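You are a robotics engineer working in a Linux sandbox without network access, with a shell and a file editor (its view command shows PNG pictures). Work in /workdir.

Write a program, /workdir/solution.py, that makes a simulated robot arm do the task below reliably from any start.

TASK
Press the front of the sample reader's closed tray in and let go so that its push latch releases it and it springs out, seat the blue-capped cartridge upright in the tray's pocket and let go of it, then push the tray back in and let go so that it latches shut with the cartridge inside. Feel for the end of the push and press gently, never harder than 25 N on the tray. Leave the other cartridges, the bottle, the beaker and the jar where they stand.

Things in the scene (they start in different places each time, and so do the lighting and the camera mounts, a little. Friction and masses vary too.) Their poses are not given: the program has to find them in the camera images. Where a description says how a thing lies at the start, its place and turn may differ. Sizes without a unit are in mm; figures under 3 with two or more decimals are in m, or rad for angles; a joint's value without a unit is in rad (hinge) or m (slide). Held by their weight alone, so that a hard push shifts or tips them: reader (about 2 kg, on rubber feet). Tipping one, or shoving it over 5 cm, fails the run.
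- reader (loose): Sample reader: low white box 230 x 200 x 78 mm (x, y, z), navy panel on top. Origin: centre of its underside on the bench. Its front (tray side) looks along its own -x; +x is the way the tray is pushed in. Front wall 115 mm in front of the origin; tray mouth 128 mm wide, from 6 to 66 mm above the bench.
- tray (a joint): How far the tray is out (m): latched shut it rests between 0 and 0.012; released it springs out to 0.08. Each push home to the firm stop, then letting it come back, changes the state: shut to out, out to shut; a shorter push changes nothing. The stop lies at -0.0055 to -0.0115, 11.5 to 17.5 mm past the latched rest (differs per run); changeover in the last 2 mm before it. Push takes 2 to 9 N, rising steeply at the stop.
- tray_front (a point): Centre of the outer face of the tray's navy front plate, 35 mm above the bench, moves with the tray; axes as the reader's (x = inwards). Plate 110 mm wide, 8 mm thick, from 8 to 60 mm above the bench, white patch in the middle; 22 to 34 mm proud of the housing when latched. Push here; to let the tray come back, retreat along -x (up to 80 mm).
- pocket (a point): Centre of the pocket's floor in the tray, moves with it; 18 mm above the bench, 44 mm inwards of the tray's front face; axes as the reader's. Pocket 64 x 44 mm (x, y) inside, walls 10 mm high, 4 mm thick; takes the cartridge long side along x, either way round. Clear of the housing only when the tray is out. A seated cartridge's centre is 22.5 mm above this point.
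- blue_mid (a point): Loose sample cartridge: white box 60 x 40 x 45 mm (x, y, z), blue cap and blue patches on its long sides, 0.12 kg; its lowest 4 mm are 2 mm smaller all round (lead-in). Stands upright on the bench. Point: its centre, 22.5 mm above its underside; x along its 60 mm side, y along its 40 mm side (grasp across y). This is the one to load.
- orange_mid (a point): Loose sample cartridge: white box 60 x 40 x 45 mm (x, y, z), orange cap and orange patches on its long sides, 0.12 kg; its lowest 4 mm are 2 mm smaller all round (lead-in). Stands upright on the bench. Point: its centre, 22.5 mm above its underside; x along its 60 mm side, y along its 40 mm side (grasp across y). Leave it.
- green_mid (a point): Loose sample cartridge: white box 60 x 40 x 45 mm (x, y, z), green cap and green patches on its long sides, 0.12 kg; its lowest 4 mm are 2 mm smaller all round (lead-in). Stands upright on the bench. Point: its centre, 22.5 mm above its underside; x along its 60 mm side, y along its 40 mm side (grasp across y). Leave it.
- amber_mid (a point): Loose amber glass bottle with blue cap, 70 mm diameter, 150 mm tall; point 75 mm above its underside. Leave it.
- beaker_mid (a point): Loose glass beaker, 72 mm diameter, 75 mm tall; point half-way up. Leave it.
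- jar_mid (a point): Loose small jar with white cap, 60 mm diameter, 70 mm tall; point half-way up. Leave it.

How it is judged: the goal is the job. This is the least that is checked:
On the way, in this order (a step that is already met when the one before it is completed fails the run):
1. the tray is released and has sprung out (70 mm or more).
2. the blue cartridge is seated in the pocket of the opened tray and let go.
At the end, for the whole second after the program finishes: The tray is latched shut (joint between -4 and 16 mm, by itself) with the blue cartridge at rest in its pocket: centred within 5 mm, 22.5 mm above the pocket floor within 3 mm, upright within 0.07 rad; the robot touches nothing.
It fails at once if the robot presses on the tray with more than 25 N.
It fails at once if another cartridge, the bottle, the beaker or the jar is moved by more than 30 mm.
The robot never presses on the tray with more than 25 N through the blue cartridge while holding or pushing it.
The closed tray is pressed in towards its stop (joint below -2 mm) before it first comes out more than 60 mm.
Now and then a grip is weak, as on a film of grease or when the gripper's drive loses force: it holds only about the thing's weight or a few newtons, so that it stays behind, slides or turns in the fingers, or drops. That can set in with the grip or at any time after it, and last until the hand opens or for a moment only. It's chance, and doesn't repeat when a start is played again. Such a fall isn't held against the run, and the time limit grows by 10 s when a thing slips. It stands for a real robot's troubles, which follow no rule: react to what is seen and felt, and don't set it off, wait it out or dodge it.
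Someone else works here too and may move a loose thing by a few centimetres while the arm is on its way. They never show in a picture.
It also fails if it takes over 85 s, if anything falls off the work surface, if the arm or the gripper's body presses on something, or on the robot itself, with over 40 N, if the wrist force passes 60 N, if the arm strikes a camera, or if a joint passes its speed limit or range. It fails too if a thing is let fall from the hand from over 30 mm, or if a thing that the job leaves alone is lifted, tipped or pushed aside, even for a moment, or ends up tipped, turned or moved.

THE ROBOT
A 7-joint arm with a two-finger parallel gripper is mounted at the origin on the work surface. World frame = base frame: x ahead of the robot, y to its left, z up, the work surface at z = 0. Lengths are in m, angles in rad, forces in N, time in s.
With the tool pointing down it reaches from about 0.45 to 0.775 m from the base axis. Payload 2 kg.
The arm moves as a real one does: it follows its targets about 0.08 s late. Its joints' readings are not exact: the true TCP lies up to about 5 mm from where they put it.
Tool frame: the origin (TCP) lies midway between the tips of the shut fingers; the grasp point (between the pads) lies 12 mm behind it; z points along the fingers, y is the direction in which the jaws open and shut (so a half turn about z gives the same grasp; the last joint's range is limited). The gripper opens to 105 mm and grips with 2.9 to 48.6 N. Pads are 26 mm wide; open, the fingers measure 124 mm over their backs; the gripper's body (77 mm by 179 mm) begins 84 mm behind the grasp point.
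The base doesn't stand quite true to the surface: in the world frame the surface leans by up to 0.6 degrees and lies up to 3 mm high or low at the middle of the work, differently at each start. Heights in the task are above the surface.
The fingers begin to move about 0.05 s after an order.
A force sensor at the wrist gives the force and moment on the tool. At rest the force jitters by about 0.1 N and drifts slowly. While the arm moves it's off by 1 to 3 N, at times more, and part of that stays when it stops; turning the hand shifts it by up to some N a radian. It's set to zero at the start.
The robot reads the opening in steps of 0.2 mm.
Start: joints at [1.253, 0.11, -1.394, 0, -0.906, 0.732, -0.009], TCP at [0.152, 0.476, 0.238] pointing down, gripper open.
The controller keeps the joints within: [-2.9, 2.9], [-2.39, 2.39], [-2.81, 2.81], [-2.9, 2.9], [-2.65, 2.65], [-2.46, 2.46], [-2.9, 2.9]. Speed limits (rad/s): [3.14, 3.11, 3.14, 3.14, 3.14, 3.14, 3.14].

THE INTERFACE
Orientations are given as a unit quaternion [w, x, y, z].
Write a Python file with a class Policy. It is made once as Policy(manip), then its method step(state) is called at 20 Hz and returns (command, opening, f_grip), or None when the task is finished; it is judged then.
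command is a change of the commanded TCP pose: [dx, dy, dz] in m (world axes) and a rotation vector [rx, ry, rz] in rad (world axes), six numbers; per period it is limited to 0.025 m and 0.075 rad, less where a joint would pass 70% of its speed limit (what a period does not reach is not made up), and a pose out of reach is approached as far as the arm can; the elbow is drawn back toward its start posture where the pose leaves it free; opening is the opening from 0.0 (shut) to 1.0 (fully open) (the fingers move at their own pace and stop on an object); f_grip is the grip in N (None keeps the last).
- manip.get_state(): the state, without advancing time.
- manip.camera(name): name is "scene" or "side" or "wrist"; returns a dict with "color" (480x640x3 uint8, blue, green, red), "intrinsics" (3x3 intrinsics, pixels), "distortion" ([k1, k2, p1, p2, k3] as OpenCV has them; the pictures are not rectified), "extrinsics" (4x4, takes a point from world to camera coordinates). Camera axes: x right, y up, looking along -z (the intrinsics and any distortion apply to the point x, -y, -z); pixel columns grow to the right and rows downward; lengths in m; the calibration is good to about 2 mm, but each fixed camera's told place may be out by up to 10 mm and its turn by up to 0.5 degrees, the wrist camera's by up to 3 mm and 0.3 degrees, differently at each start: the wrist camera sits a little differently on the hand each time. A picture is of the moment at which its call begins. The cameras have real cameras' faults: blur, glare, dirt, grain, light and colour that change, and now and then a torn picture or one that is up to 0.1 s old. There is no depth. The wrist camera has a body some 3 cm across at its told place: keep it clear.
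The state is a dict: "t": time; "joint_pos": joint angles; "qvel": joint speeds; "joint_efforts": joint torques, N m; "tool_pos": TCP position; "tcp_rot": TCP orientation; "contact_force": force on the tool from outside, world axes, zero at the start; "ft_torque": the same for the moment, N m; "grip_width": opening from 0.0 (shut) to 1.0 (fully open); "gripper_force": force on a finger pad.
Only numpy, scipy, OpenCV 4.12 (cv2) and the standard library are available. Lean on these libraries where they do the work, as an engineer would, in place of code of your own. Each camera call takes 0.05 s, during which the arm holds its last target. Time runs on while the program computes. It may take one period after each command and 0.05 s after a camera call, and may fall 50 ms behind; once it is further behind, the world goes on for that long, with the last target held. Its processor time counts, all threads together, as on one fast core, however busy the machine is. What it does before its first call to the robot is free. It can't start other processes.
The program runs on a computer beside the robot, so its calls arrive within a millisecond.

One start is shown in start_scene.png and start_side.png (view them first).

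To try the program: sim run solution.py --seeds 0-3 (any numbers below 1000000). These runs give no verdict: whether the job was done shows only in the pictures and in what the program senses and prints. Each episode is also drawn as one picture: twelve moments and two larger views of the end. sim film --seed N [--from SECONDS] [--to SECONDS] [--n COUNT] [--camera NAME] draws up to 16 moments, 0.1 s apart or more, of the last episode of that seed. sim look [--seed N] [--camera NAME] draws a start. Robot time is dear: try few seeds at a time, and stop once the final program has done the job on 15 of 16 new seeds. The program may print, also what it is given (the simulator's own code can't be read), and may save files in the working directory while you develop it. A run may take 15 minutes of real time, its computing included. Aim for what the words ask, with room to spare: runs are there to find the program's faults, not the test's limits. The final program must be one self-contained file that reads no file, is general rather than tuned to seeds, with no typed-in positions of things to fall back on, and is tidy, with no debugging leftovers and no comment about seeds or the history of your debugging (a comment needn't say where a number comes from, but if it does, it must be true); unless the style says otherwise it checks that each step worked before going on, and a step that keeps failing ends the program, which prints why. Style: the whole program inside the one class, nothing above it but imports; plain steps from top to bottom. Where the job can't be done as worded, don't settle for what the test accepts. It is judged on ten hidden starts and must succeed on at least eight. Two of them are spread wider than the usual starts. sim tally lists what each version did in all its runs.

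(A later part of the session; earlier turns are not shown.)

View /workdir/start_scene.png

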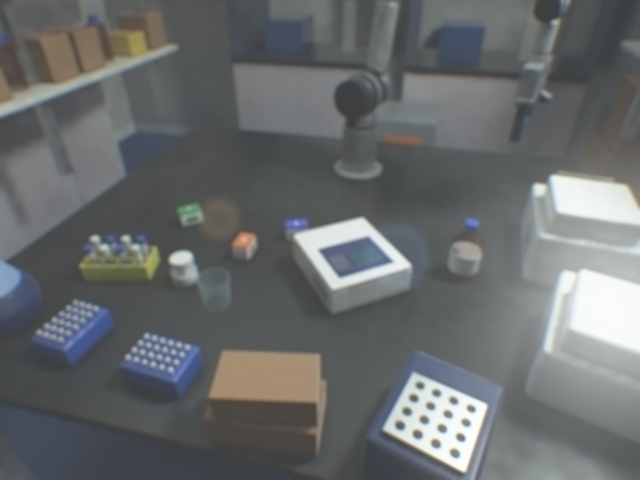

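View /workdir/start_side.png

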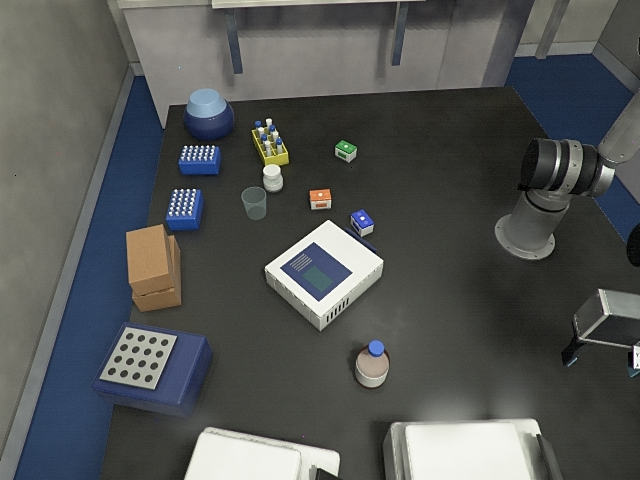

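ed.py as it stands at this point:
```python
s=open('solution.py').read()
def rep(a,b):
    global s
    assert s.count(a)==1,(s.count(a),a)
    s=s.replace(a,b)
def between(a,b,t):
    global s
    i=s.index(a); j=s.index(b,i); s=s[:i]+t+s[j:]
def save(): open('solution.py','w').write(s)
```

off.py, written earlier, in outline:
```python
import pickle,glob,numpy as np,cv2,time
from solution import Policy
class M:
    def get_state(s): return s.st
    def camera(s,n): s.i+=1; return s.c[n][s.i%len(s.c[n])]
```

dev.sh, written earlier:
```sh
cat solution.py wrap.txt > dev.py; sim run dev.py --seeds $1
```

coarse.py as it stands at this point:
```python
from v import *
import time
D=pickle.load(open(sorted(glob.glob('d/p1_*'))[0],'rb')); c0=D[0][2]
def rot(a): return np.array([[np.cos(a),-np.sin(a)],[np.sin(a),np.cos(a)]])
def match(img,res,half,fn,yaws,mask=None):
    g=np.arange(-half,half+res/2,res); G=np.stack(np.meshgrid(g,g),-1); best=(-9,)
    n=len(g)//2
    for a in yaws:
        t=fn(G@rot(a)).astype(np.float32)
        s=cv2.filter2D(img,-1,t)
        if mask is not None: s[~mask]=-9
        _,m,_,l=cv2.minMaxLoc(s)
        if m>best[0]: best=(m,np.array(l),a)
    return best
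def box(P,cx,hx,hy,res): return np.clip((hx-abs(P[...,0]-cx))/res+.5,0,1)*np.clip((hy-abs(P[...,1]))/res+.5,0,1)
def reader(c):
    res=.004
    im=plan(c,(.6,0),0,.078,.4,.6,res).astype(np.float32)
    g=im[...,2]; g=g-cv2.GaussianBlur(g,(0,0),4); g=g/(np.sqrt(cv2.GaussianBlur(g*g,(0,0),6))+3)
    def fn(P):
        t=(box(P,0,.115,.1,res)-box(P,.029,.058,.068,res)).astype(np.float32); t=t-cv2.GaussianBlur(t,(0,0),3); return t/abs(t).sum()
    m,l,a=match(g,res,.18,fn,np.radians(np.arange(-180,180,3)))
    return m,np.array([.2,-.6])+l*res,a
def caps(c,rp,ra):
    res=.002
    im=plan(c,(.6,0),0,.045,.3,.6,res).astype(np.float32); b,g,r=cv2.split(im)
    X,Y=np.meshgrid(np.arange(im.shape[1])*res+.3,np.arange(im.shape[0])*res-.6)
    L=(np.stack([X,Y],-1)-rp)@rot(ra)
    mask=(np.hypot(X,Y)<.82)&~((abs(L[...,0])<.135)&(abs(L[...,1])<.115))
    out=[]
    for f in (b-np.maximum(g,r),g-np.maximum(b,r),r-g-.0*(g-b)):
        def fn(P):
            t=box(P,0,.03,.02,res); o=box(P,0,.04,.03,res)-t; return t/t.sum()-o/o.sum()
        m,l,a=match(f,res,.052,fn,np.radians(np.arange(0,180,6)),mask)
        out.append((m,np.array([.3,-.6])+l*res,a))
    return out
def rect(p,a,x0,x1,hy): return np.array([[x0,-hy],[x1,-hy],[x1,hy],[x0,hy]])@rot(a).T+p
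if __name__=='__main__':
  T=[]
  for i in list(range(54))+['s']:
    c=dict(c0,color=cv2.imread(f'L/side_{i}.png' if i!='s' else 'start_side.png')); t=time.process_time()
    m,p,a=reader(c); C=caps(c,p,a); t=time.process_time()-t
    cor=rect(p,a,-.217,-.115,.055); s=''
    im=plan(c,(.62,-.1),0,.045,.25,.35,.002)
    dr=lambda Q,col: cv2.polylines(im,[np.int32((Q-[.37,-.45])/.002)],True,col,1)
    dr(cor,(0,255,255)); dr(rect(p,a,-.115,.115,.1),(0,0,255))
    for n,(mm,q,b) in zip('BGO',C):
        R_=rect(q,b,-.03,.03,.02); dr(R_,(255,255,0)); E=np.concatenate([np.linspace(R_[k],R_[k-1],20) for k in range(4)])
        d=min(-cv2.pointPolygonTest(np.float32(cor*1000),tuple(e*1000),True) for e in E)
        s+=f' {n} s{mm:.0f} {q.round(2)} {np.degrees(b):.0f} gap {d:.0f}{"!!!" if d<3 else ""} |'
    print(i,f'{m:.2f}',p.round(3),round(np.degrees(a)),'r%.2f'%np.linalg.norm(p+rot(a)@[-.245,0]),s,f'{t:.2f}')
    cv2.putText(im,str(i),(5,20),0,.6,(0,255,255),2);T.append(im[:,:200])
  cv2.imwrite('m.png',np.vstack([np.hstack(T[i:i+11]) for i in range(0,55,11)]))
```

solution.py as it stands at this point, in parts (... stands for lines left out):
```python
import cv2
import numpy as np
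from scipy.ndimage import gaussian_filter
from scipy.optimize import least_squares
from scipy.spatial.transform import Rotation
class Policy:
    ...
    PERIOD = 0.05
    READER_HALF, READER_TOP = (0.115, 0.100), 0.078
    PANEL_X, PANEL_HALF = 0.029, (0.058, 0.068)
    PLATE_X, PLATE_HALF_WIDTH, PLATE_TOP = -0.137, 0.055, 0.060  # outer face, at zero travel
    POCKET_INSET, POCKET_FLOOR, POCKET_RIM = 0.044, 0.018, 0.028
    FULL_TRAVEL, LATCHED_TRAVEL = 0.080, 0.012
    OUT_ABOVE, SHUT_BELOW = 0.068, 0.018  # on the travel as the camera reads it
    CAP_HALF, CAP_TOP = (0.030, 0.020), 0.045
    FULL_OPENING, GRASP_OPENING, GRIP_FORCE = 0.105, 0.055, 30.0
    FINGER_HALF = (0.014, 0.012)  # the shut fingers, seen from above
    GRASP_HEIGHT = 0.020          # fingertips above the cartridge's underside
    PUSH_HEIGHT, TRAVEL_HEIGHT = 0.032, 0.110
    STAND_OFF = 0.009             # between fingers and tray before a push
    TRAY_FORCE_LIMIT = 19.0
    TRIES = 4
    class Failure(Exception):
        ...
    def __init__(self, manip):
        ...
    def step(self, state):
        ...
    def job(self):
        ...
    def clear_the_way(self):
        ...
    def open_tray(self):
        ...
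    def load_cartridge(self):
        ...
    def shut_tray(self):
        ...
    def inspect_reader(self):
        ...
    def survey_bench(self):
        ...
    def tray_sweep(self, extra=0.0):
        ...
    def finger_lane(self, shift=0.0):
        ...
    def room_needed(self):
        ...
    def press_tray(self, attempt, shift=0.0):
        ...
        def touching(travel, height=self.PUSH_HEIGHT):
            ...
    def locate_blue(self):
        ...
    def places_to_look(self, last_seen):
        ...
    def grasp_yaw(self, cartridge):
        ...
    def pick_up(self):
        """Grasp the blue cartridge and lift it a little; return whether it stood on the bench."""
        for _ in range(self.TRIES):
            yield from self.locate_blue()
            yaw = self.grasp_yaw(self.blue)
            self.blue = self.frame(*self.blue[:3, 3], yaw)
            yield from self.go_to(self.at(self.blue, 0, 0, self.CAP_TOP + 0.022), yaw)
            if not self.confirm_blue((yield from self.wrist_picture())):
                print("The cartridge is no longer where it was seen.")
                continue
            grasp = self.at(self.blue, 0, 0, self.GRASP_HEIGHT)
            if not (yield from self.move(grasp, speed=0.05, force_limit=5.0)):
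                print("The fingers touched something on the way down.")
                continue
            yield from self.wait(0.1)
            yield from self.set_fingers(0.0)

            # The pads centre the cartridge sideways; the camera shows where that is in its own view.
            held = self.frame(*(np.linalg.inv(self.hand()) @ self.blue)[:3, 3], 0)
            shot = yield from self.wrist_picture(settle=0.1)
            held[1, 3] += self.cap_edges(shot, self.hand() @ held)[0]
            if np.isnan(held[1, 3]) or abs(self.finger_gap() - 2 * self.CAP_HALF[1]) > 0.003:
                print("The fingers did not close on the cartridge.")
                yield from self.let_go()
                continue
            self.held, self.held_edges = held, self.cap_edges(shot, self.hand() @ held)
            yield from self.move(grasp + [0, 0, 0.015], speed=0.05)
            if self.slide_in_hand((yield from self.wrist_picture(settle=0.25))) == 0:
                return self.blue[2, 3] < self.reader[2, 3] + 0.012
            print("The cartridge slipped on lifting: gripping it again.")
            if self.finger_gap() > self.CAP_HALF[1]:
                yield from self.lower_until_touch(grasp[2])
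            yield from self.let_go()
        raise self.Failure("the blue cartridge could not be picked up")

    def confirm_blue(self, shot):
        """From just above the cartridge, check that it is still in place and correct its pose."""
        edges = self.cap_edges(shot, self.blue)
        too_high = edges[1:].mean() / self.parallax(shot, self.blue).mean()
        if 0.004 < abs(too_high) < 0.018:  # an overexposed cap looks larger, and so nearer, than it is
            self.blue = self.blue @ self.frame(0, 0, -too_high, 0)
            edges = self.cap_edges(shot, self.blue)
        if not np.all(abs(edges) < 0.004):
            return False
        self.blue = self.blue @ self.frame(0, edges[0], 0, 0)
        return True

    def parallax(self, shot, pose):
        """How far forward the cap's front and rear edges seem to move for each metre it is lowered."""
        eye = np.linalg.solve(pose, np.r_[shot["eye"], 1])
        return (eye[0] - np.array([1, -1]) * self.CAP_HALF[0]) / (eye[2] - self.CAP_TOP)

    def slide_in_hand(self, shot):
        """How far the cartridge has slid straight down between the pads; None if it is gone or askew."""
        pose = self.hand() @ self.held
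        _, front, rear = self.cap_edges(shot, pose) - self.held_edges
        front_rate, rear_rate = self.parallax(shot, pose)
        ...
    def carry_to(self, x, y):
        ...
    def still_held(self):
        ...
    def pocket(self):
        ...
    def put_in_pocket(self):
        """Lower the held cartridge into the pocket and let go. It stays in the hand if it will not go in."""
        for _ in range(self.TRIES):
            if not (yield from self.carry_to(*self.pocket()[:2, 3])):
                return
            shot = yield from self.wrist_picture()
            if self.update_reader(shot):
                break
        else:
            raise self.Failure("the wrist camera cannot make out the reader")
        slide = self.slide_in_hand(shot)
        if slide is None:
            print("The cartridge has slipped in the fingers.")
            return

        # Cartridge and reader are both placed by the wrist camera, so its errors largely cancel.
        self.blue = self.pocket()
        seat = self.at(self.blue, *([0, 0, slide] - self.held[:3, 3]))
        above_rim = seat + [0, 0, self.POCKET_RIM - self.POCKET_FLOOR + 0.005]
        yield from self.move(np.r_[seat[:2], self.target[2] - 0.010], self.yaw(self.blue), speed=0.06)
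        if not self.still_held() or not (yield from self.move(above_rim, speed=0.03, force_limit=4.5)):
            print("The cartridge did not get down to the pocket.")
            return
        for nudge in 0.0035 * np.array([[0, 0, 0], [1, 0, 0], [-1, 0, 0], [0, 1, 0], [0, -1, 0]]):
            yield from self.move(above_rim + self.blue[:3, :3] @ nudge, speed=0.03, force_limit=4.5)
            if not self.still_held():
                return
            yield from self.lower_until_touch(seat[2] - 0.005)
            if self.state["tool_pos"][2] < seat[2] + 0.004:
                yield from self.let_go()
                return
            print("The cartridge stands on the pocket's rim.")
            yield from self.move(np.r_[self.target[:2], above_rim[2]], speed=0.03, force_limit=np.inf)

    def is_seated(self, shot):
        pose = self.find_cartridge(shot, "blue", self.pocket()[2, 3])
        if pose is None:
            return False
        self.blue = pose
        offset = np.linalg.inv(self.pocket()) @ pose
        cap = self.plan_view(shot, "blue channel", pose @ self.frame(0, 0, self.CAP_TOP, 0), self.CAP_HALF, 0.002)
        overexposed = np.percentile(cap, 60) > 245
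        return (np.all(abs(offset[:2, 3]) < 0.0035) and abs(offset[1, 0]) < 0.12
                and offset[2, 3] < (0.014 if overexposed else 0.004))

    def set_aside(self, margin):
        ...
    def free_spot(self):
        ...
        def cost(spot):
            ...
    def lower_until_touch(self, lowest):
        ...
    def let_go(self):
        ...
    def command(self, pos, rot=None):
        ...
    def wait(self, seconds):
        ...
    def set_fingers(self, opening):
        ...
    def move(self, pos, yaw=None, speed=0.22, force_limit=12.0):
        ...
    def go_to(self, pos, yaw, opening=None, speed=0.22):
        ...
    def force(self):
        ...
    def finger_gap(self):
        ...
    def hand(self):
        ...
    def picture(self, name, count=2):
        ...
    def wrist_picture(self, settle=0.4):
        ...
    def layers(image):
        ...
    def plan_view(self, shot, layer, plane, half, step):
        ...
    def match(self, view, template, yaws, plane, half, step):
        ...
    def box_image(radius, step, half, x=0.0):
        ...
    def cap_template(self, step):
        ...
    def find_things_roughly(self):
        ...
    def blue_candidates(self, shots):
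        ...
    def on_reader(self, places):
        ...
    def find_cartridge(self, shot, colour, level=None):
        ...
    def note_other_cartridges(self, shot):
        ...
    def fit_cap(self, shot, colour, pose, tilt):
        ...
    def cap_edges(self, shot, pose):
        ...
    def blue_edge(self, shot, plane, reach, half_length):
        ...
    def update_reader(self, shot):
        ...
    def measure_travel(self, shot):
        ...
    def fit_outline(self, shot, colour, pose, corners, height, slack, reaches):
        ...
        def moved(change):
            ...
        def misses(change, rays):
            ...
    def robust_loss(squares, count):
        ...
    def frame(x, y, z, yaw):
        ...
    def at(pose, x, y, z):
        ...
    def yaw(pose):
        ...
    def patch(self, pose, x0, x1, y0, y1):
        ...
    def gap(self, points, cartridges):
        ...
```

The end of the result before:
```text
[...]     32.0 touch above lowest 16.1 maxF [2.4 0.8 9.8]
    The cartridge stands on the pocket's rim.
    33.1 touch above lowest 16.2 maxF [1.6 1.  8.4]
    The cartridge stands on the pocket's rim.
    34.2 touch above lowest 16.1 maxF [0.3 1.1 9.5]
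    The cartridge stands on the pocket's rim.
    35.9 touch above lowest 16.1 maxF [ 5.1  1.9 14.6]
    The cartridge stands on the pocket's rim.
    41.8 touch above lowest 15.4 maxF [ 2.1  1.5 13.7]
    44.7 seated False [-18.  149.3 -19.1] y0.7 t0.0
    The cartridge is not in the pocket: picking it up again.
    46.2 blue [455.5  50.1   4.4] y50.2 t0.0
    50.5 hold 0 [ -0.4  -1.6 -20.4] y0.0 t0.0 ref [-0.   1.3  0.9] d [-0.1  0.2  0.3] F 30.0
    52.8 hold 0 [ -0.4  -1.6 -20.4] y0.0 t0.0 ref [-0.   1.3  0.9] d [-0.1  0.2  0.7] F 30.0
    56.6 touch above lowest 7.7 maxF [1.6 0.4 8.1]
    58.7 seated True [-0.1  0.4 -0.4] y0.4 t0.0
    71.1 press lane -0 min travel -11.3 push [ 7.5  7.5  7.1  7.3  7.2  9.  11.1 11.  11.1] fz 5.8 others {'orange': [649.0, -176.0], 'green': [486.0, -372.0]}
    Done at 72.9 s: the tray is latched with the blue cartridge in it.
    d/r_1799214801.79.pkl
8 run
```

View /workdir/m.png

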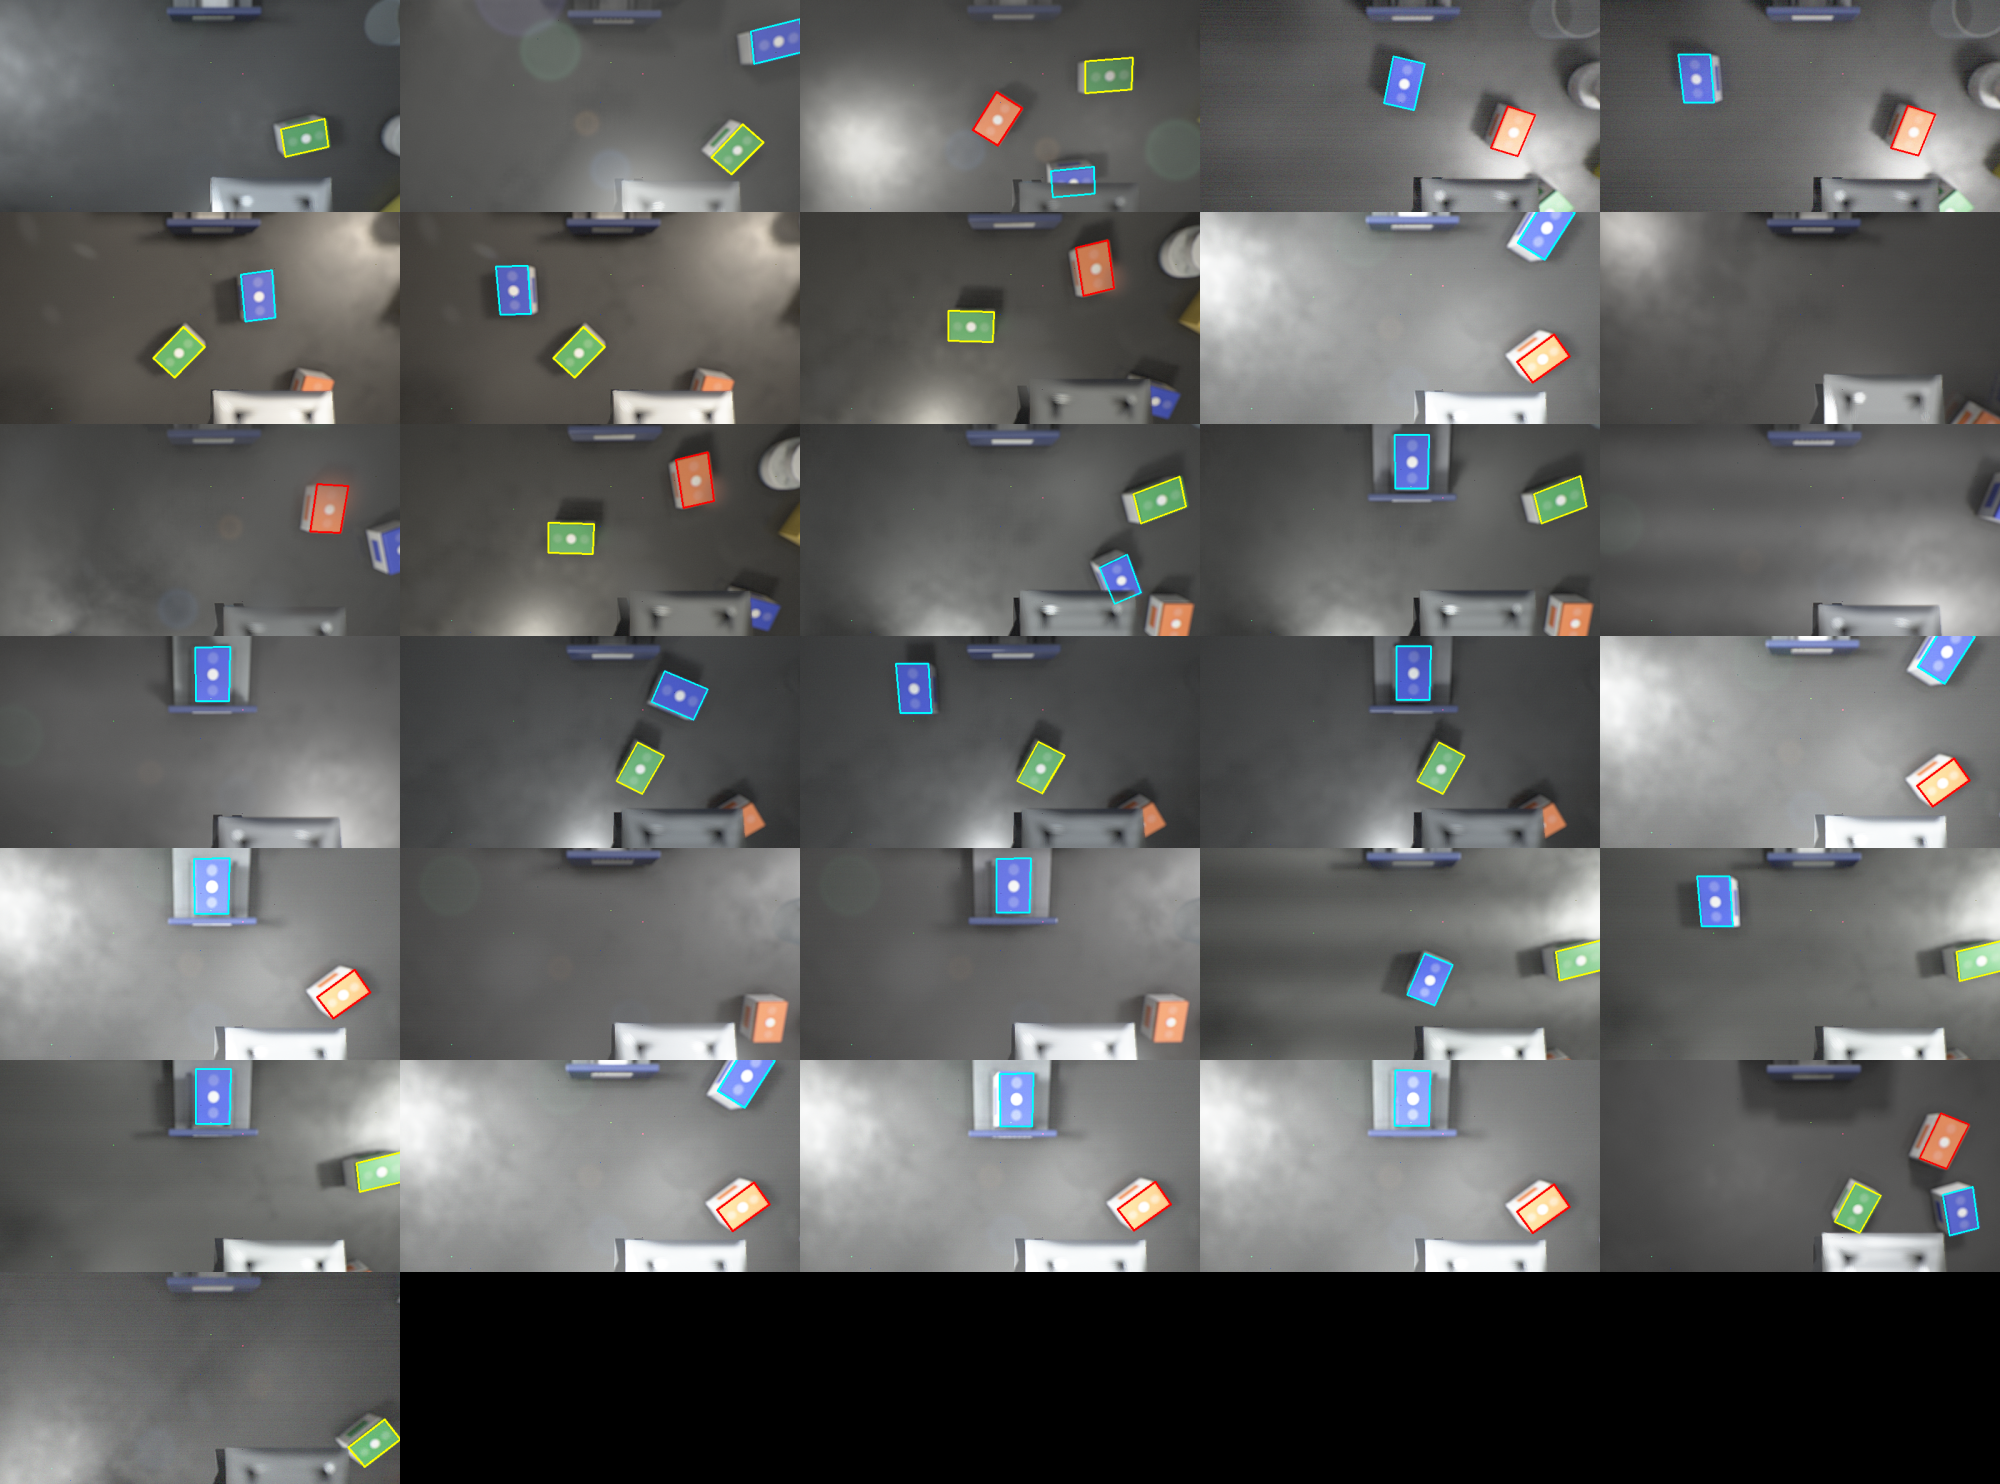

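```bash
cd /workdir; python3 - <<'E'
from ed import *
between('''            # The pads centre''','''                print("The fingers did not close''','''            # The pads centre the cartridge sideways; the camera shows where that is in its own view.
            shot = yield from self.wrist_picture(settle=0.1)
            pose = self.hand() @ self.frame(*(np.linalg.inv(self.hand()) @ self.blue)[:3, 3], 0)
            pose = pose @ self.cap_correction(shot, pose)
            if np.isnan(pose).any() or abs(self.finger_gap() - 2 * self.CAP_HALF[1]) > 0.003:
''')
rep("self.held, self.held_edges = held, self.cap_edges(shot, self.hand() @ held)","self.held, self.held_edges = np.linalg.inv(self.hand()) @ pose, self.cap_edges(shot, pose)")
between('    def confirm_blue','    def parallax','''    def confirm_blue(self, shot):
        """From just above the cartridge, check that it is still in place and correct its pose."""
        correction = self.cap_correction(shot, self.blue)
        if not np.all(abs(correction[1:3, 3]) < (0.005, 0.018)):
            return False
        self.blue = self.blue @ correction
        return np.all(abs(self.cap_edges(shot, self.blue)) < 0.004)

    def cap_correction(self, shot, pose):
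        """The sideways and upward shift that brings a pose under the hand onto the cap's edges.

        Seen from straight above, the cap's size gives its height only roughly; this slanted view does better.
        """
        left, front, rear = self.cap_edges(shot, pose)
        return self.frame(0, left, -(front + rear) / self.parallax(shot, pose).sum(), 0)

''')
between('        for nudge in 0.0035','    def is_seated','''
        # Feel for the pocket's floor, straight down first and then a little to each side.
        heights = {}
        for nudge in [(0, 0), (0.003, 0), (-0.003, 0), (0, 0.003), (0, -0.003), None]:
            enough = 0.0035 if nudge else 0.007  # the last try goes back to where it got deepest
            nudge = nudge or min(heights, key=heights.get)
            yield from self.move(above_rim + self.blue[:3, :2] @ nudge, speed=0.03, force_limit=4.5)
            if not self.still_held():
                return
            yield from self.lower_until_touch(seat[2] - 0.005)
            heights[nudge] = self.state["tool_pos"][2] - seat[2]
            if heights[nudge] < enough:
                yield from self.let_go()
                return
            print("The cartridge stands on the pocket's rim.")
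            yield from self.move(np.r_[self.target[:2], above_rim[2]], speed=0.03, force_limit=np.inf)

''')
rep("self.POCKET_RIM - self.POCKET_FLOOR + 0.005]","self.POCKET_RIM - self.POCKET_FLOOR + 0.006]")
save()
E
cat > sm.sh <<'E'
grep -v "reader \[\|drawn\|printed\| blue \[" o.txt | cut -c1-170 | sed 's/peaks (forces.*limit)://; s/ y0.0 t0.0//; s/push \[.*\] fz/fz/'
E
sh dev.sh 107-114 > o.txt; sh sm.sh
```

```text
seed 107: ran (48.47 s, 0.72 s of it while the program computed)
   {'wrist_N': 12.37, 'joint_speed': 0.31}
    15.4 press lane -0 min travel -11.0 fz 6.8 others {'orange': [649.0, -175.0]}
    23.8 hold 0 [ -0.2  -1.  -20.7] y-0.0 t0.0 ref [ 0.   0.2 -0.2] d [-0.1  0.1  0. ] F 30.0
    27.0 hold 0 [ -0.2  -1.  -20.7] y-0.0 t0.0 ref [ 0.   0.2 -0.2] d [-0.5  0.6  0.3] F 30.0
    30.9 touch above lowest 6.8 maxF [1.4 0.9 7.1]
    33.0 seated True [-0.8 -0.1 -0.5] y0.1 t0.0
    45.4 press lane -0 min travel -11.3 fz 6.7 others {'orange': [649.0, -175.0], 'green': [486.0, -372.0]}
    Done at 47.1 s: the tray is latched with the blue cartridge in it.
    d/r_1799214897.44.pkl
seed 108: ran (50.53 s, 0.92 s of it while the program computed)
   {'wrist_N': 13.31, 'joint_speed': 0.3}; upsets: ['blue was moved 27 mm at 17.9 s']
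    15.5 press lane -0 min travel -13.9 fz 7.3 others {}
    24.9 hold 0 [ -0.4  -0.1 -20.7] ref [-0.   0.5 -0.5] d [-0.2  0.2  0.1] F 29.9
    28.2 hold 0 [ -0.4  -0.1 -20.7] ref [-0.   0.5 -0.5] d [-0.5  0.5  0.3] F 29.9
    32.4 touch above lowest 4.6 maxF [1.7 1.5 8.5]
    34.5 seated True [-0.1  0.1 -1. ] y-0.1 t0.0
    47.4 press lane -0 min travel -14.1 fz 7.4 others {'green': [520.0, -370.0]}
    Done at 49.1 s: the tray is latched with the blue cartridge in it.
    d/r_1799214900.20.pkl
seed 109: ran (48.73 s, 0.72 s of it while the program computed)
   {'wrist_N': 13.24, 'joint_speed': 0.25}
    15.6 press lane -0 min travel -11.7 fz 6.7 others {}
    23.6 hold 0 [ -0.1  -3.  -19.8] ref [ 0.   0.9 -0.9] d [-0.2  0.1  0.2] F 30.0
    26.6 hold 0 [ -0.1  -3.  -19.8] ref [ 0.   0.9 -0.9] d [-0.6 -0.5  0.7] F 30.0
    30.9 touch above lowest 3.5 maxF [1.2 1.7 9.3]
    33.0 seated True [ 0.5 -0.6 -1.2] y-0.2 t0.0
    45.6 press lane -0 min travel -11.8 fz 6.9 others {'green': [497.0, -384.0]}
    Done at 47.4 s: the tray is latched with the blue cartridge in it.
    d/r_1799214897.75.pkl
seed 110: ran (51.01 s, 0.86 s of it while the program computed)
   {'wrist_N': 12.25, 'joint_speed': 0.35}
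    16.3 press lane -0 min travel -15.2 fz 6.8 others {}
    25.1 hold 0 [ -0.1  -0.9 -21.4] ref [ 0.   1.2 -1.2] d [-0.1  0.2  0.1] F 30.0
    28.4 hold 0 [ -0.1  -0.9 -21.4] ref [ 0.   1.2 -1.2] d [-0.4  0.3  0.2] F 30.0
    32.7 touch above lowest 2.4 maxF [1.7 1.2 7. ]
    34.8 seated True [ 1.1  0.6 -1.6]
    47.9 press lane -0 min travel -15.4 fz 6.2 others {'green': [421.0, -154.0]}
    Done at 49.6 s: the tray is latched with the blue cartridge in it.
    d/r_1799214900.96.pkl
seed 111: ran (48.73 s, 0.78 s of it while the program computed)
   {'wrist_N': 12.62, 'joint_speed': 0.24}
    14.7 press lane -0 min travel -11.8 fz 5.7 others {}
    23.1 hold 0 [  0.1  -1.2 -21.1] ref [ 0.   0.5 -0.5] d [-0.1  0.2  0.2] F 30.0
    26.9 hold 0 [  0.1  -1.2 -21.1] ref [ 0.   0.5 -0.5] d [-0.1 -0.2  0.3] F 30.0
    30.9 touch above lowest 5.1 maxF [ 1.7  0.9 10.3]
    33.1 seated True [ 0.6  0.2 -0. ] y0.4 t0.0
    45.6 press lane -0 min travel -11.8 fz 6.4 others {'orange': [614.0, -253.0]}
    Done at 47.4 s: the tray is latched with the blue cartridge in it.
    d/r_1799214940.58.pkl
seed 112: ran (46.68 s, 0.68 s of it while the program computed)
   {'wrist_N': 12.94, 'joint_speed': 0.23}
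    14.6 press lane -0 min travel -9.9 fz 6.3 others {'green': [435.0, -206.0]}
    22.2 hold 0 [ -0.   -2.2 -21.2] y-0.0 t0.0 ref [ 0.   0.9 -0.9] d [-0.1  0.2  0.1] F 30.0
    24.9 hold 0 [ -0.   -2.2 -21.2] y-0.0 t0.0 ref [ 0.   0.9 -0.9] d [-0.6  0.4 -0.2] F 30.0
    29.1 touch above lowest 2.9 maxF [1.3 0.4 8.9]
    31.3 seated True [1.2 0.2 0.1] y0.3 t0.0
    43.5 press lane -0 min travel -10.2 fz 7.3 others {'green': [435.0, -203.0]}
    Done at 45.3 s: the tray is latched with the blue cartridge in it.
    d/r_1799214940.23.pkl
seed 113: ran (50.56 s, 0.81 s of it while the program computed)
   {'wrist_N': 12.73, 'joint_speed': 0.38}
    15.1 press lane -0 min travel -11.3 fz 5.6 others {'green': [575.0, -195.0], 'orange': [471.0, -213.0]}
    24.1 hold 0 [  0.1  -1.2 -21. ] ref [ 0.   1.3 -1.3] d [-0.1  0.2  0.3] F 30.0
    28.5 hold 0 [  0.1  -1.2 -21. ] ref [ 0.   1.3 -1.3] d [-0.2  0.3  0.8] F 30.0
    32.8 touch above lowest 2.8 maxF [1.8 0.5 8.4]
    35.0 seated True [ 1.6  0.  -0.9] y0.3 t0.0
    47.4 press lane -0 min travel -11.4 fz 5.2 others {'green': [577.0, -195.0], 'orange': [472.0, -213.0]}
    Done at 49.2 s: the tray is latched with the blue cartridge in it.
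    d/r_1799214945.78.pkl
seed 114: ran (47.77 s, 0.67 s of it while the program computed)
   {'wrist_N': 13.01, 'joint_speed': 0.25}
    14.9 press lane -0 min travel -13.3 fz 6.1 others {}
    22.7 hold 0 [ -0.5  -0.4 -20.4] y-0.0 t0.0 ref [-0.   0.5 -0.5] d [-0.2  0.1  0.1] F 30.0
    25.7 hold 0 [ -0.5  -0.4 -20.4] y-0.0 t0.0 ref [-0.   0.5 -0.5] d [-0.6  0.5  0.3] F 30.0
    29.8 touch above lowest 4.8 maxF [1.6 1.1 8.3]
    32.0 seated True [1.1 0.2 0.9] y0.4 t0.0
    44.7 press lane -0 min travel -13.2 fz 7.1 others {}
    Done at 46.4 s: the tray is latched with the blue cartridge in it.
    d/r_1799214943.10.pkl
8 run
```

```bash
cd /workdir; sed -i 's/enough = 0.0035 if/enough = 0.003 if/' solution.py; for s in $(seq 200 379); do f=$(sim look --seed $s --camera side | awk '{print $2}'); mv $f L/side_$s.png; done
cat > st.py <<'E'
from off import *
D=pickle.load(open(sorted(glob.glob('d/p1_*'))[0],'rb')); c0=D[0][2]
T=[]
for i in list(range(54))+list(range(200,380)):
    c=dict(c0,color=cv2.imread(f'L/side_{i}.png')); m=M();m.i=0;m.st=D[0][1];m.c={'side':[c],'scene':[c]};P=Policy(m)
    P.find_things_roughly(); sh=P.overview; C={}
    plane,half,step=P.frame(.55,-.25,.045,0),(.2,.25),.002
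    for col in('blue','green','orange'):
        sc,ya,pl=P.match(P.plan_view(sh,col,plane,half,step),P.cap_template(step),np.radians(np.arange(0,180,6)),plane,half,step)
        sc[P.on_reader(pl)|((pl[:,0]>.66)&(pl[:,1]<-.33))]=-9; b=sc.argmax(); C[col]=P.frame(*pl[b],0,ya[b])
    o=[C['green'],C['orange']]; P.others=dict(g=o[0],o=o[1])
    g=P.gap(P.tray_sweep(),o); lane=P.finger_lane()
    F=np.r_[P.patch(C['blue'],-.013,.013,.027,.039),P.patch(C['blue'],-.013,.013,-.039,-.027)]
    fg=P.gap(F,o); fr=np.linalg.norm(np.maximum(abs((F-P.reader[:2,3])@P.reader[:2,:2])-P.READER_HALF,0),axis=1).min()
    if g<.008 or lane[1]<.008 or fg<.008 or fr<.012:
        print(i,'tray gap %.0f lane %.0f/%.0f finger-other %.0f finger-reader %.0f'%(g*1e3,lane[0]*1e3,lane[1]*1e3,fg*1e3,fr*1e3))
        a=c['color'][110:370,200:430].copy(); cv2.putText(a,str(i),(5,20),0,.6,(0,255,255),2); T.append(a)
while len(T)%7: T.append(T[0]*0)
cv2.imwrite('m.png',np.vstack([np.hstack(T[i:i+7]) for i in range(0,len(T),7)]))
E
python3 st.py
```

View /workdir/m.png

```text
26 tray gap 0 lane -15/12 finger-other 76 finger-reader 200
31 tray gap 0 lane -0/12 finger-other 101 finger-reader 225
217 tray gap 62 lane -0/12 finger-other 107 finger-reader 5
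220 tray gap 13 lane 45/7 finger-other 112 finger-reader 52
268 tray gap 163 lane -0/12 finger-other 8 finger-reader 412
276 tray gap 4 lane -25/12 finger-other 153 finger-reader 267
288 tray gap 3 lane 5/12 finger-other 34 finger-reader 132
295 tray gap 4 lane -0/12 finger-other 17 finger-reader 173
323 tray gap 8 lane 25/12 finger-other 118 finger-reader 266
367 tray gap 2 lane 15/12 finger-other 100 finger-reader 215
```

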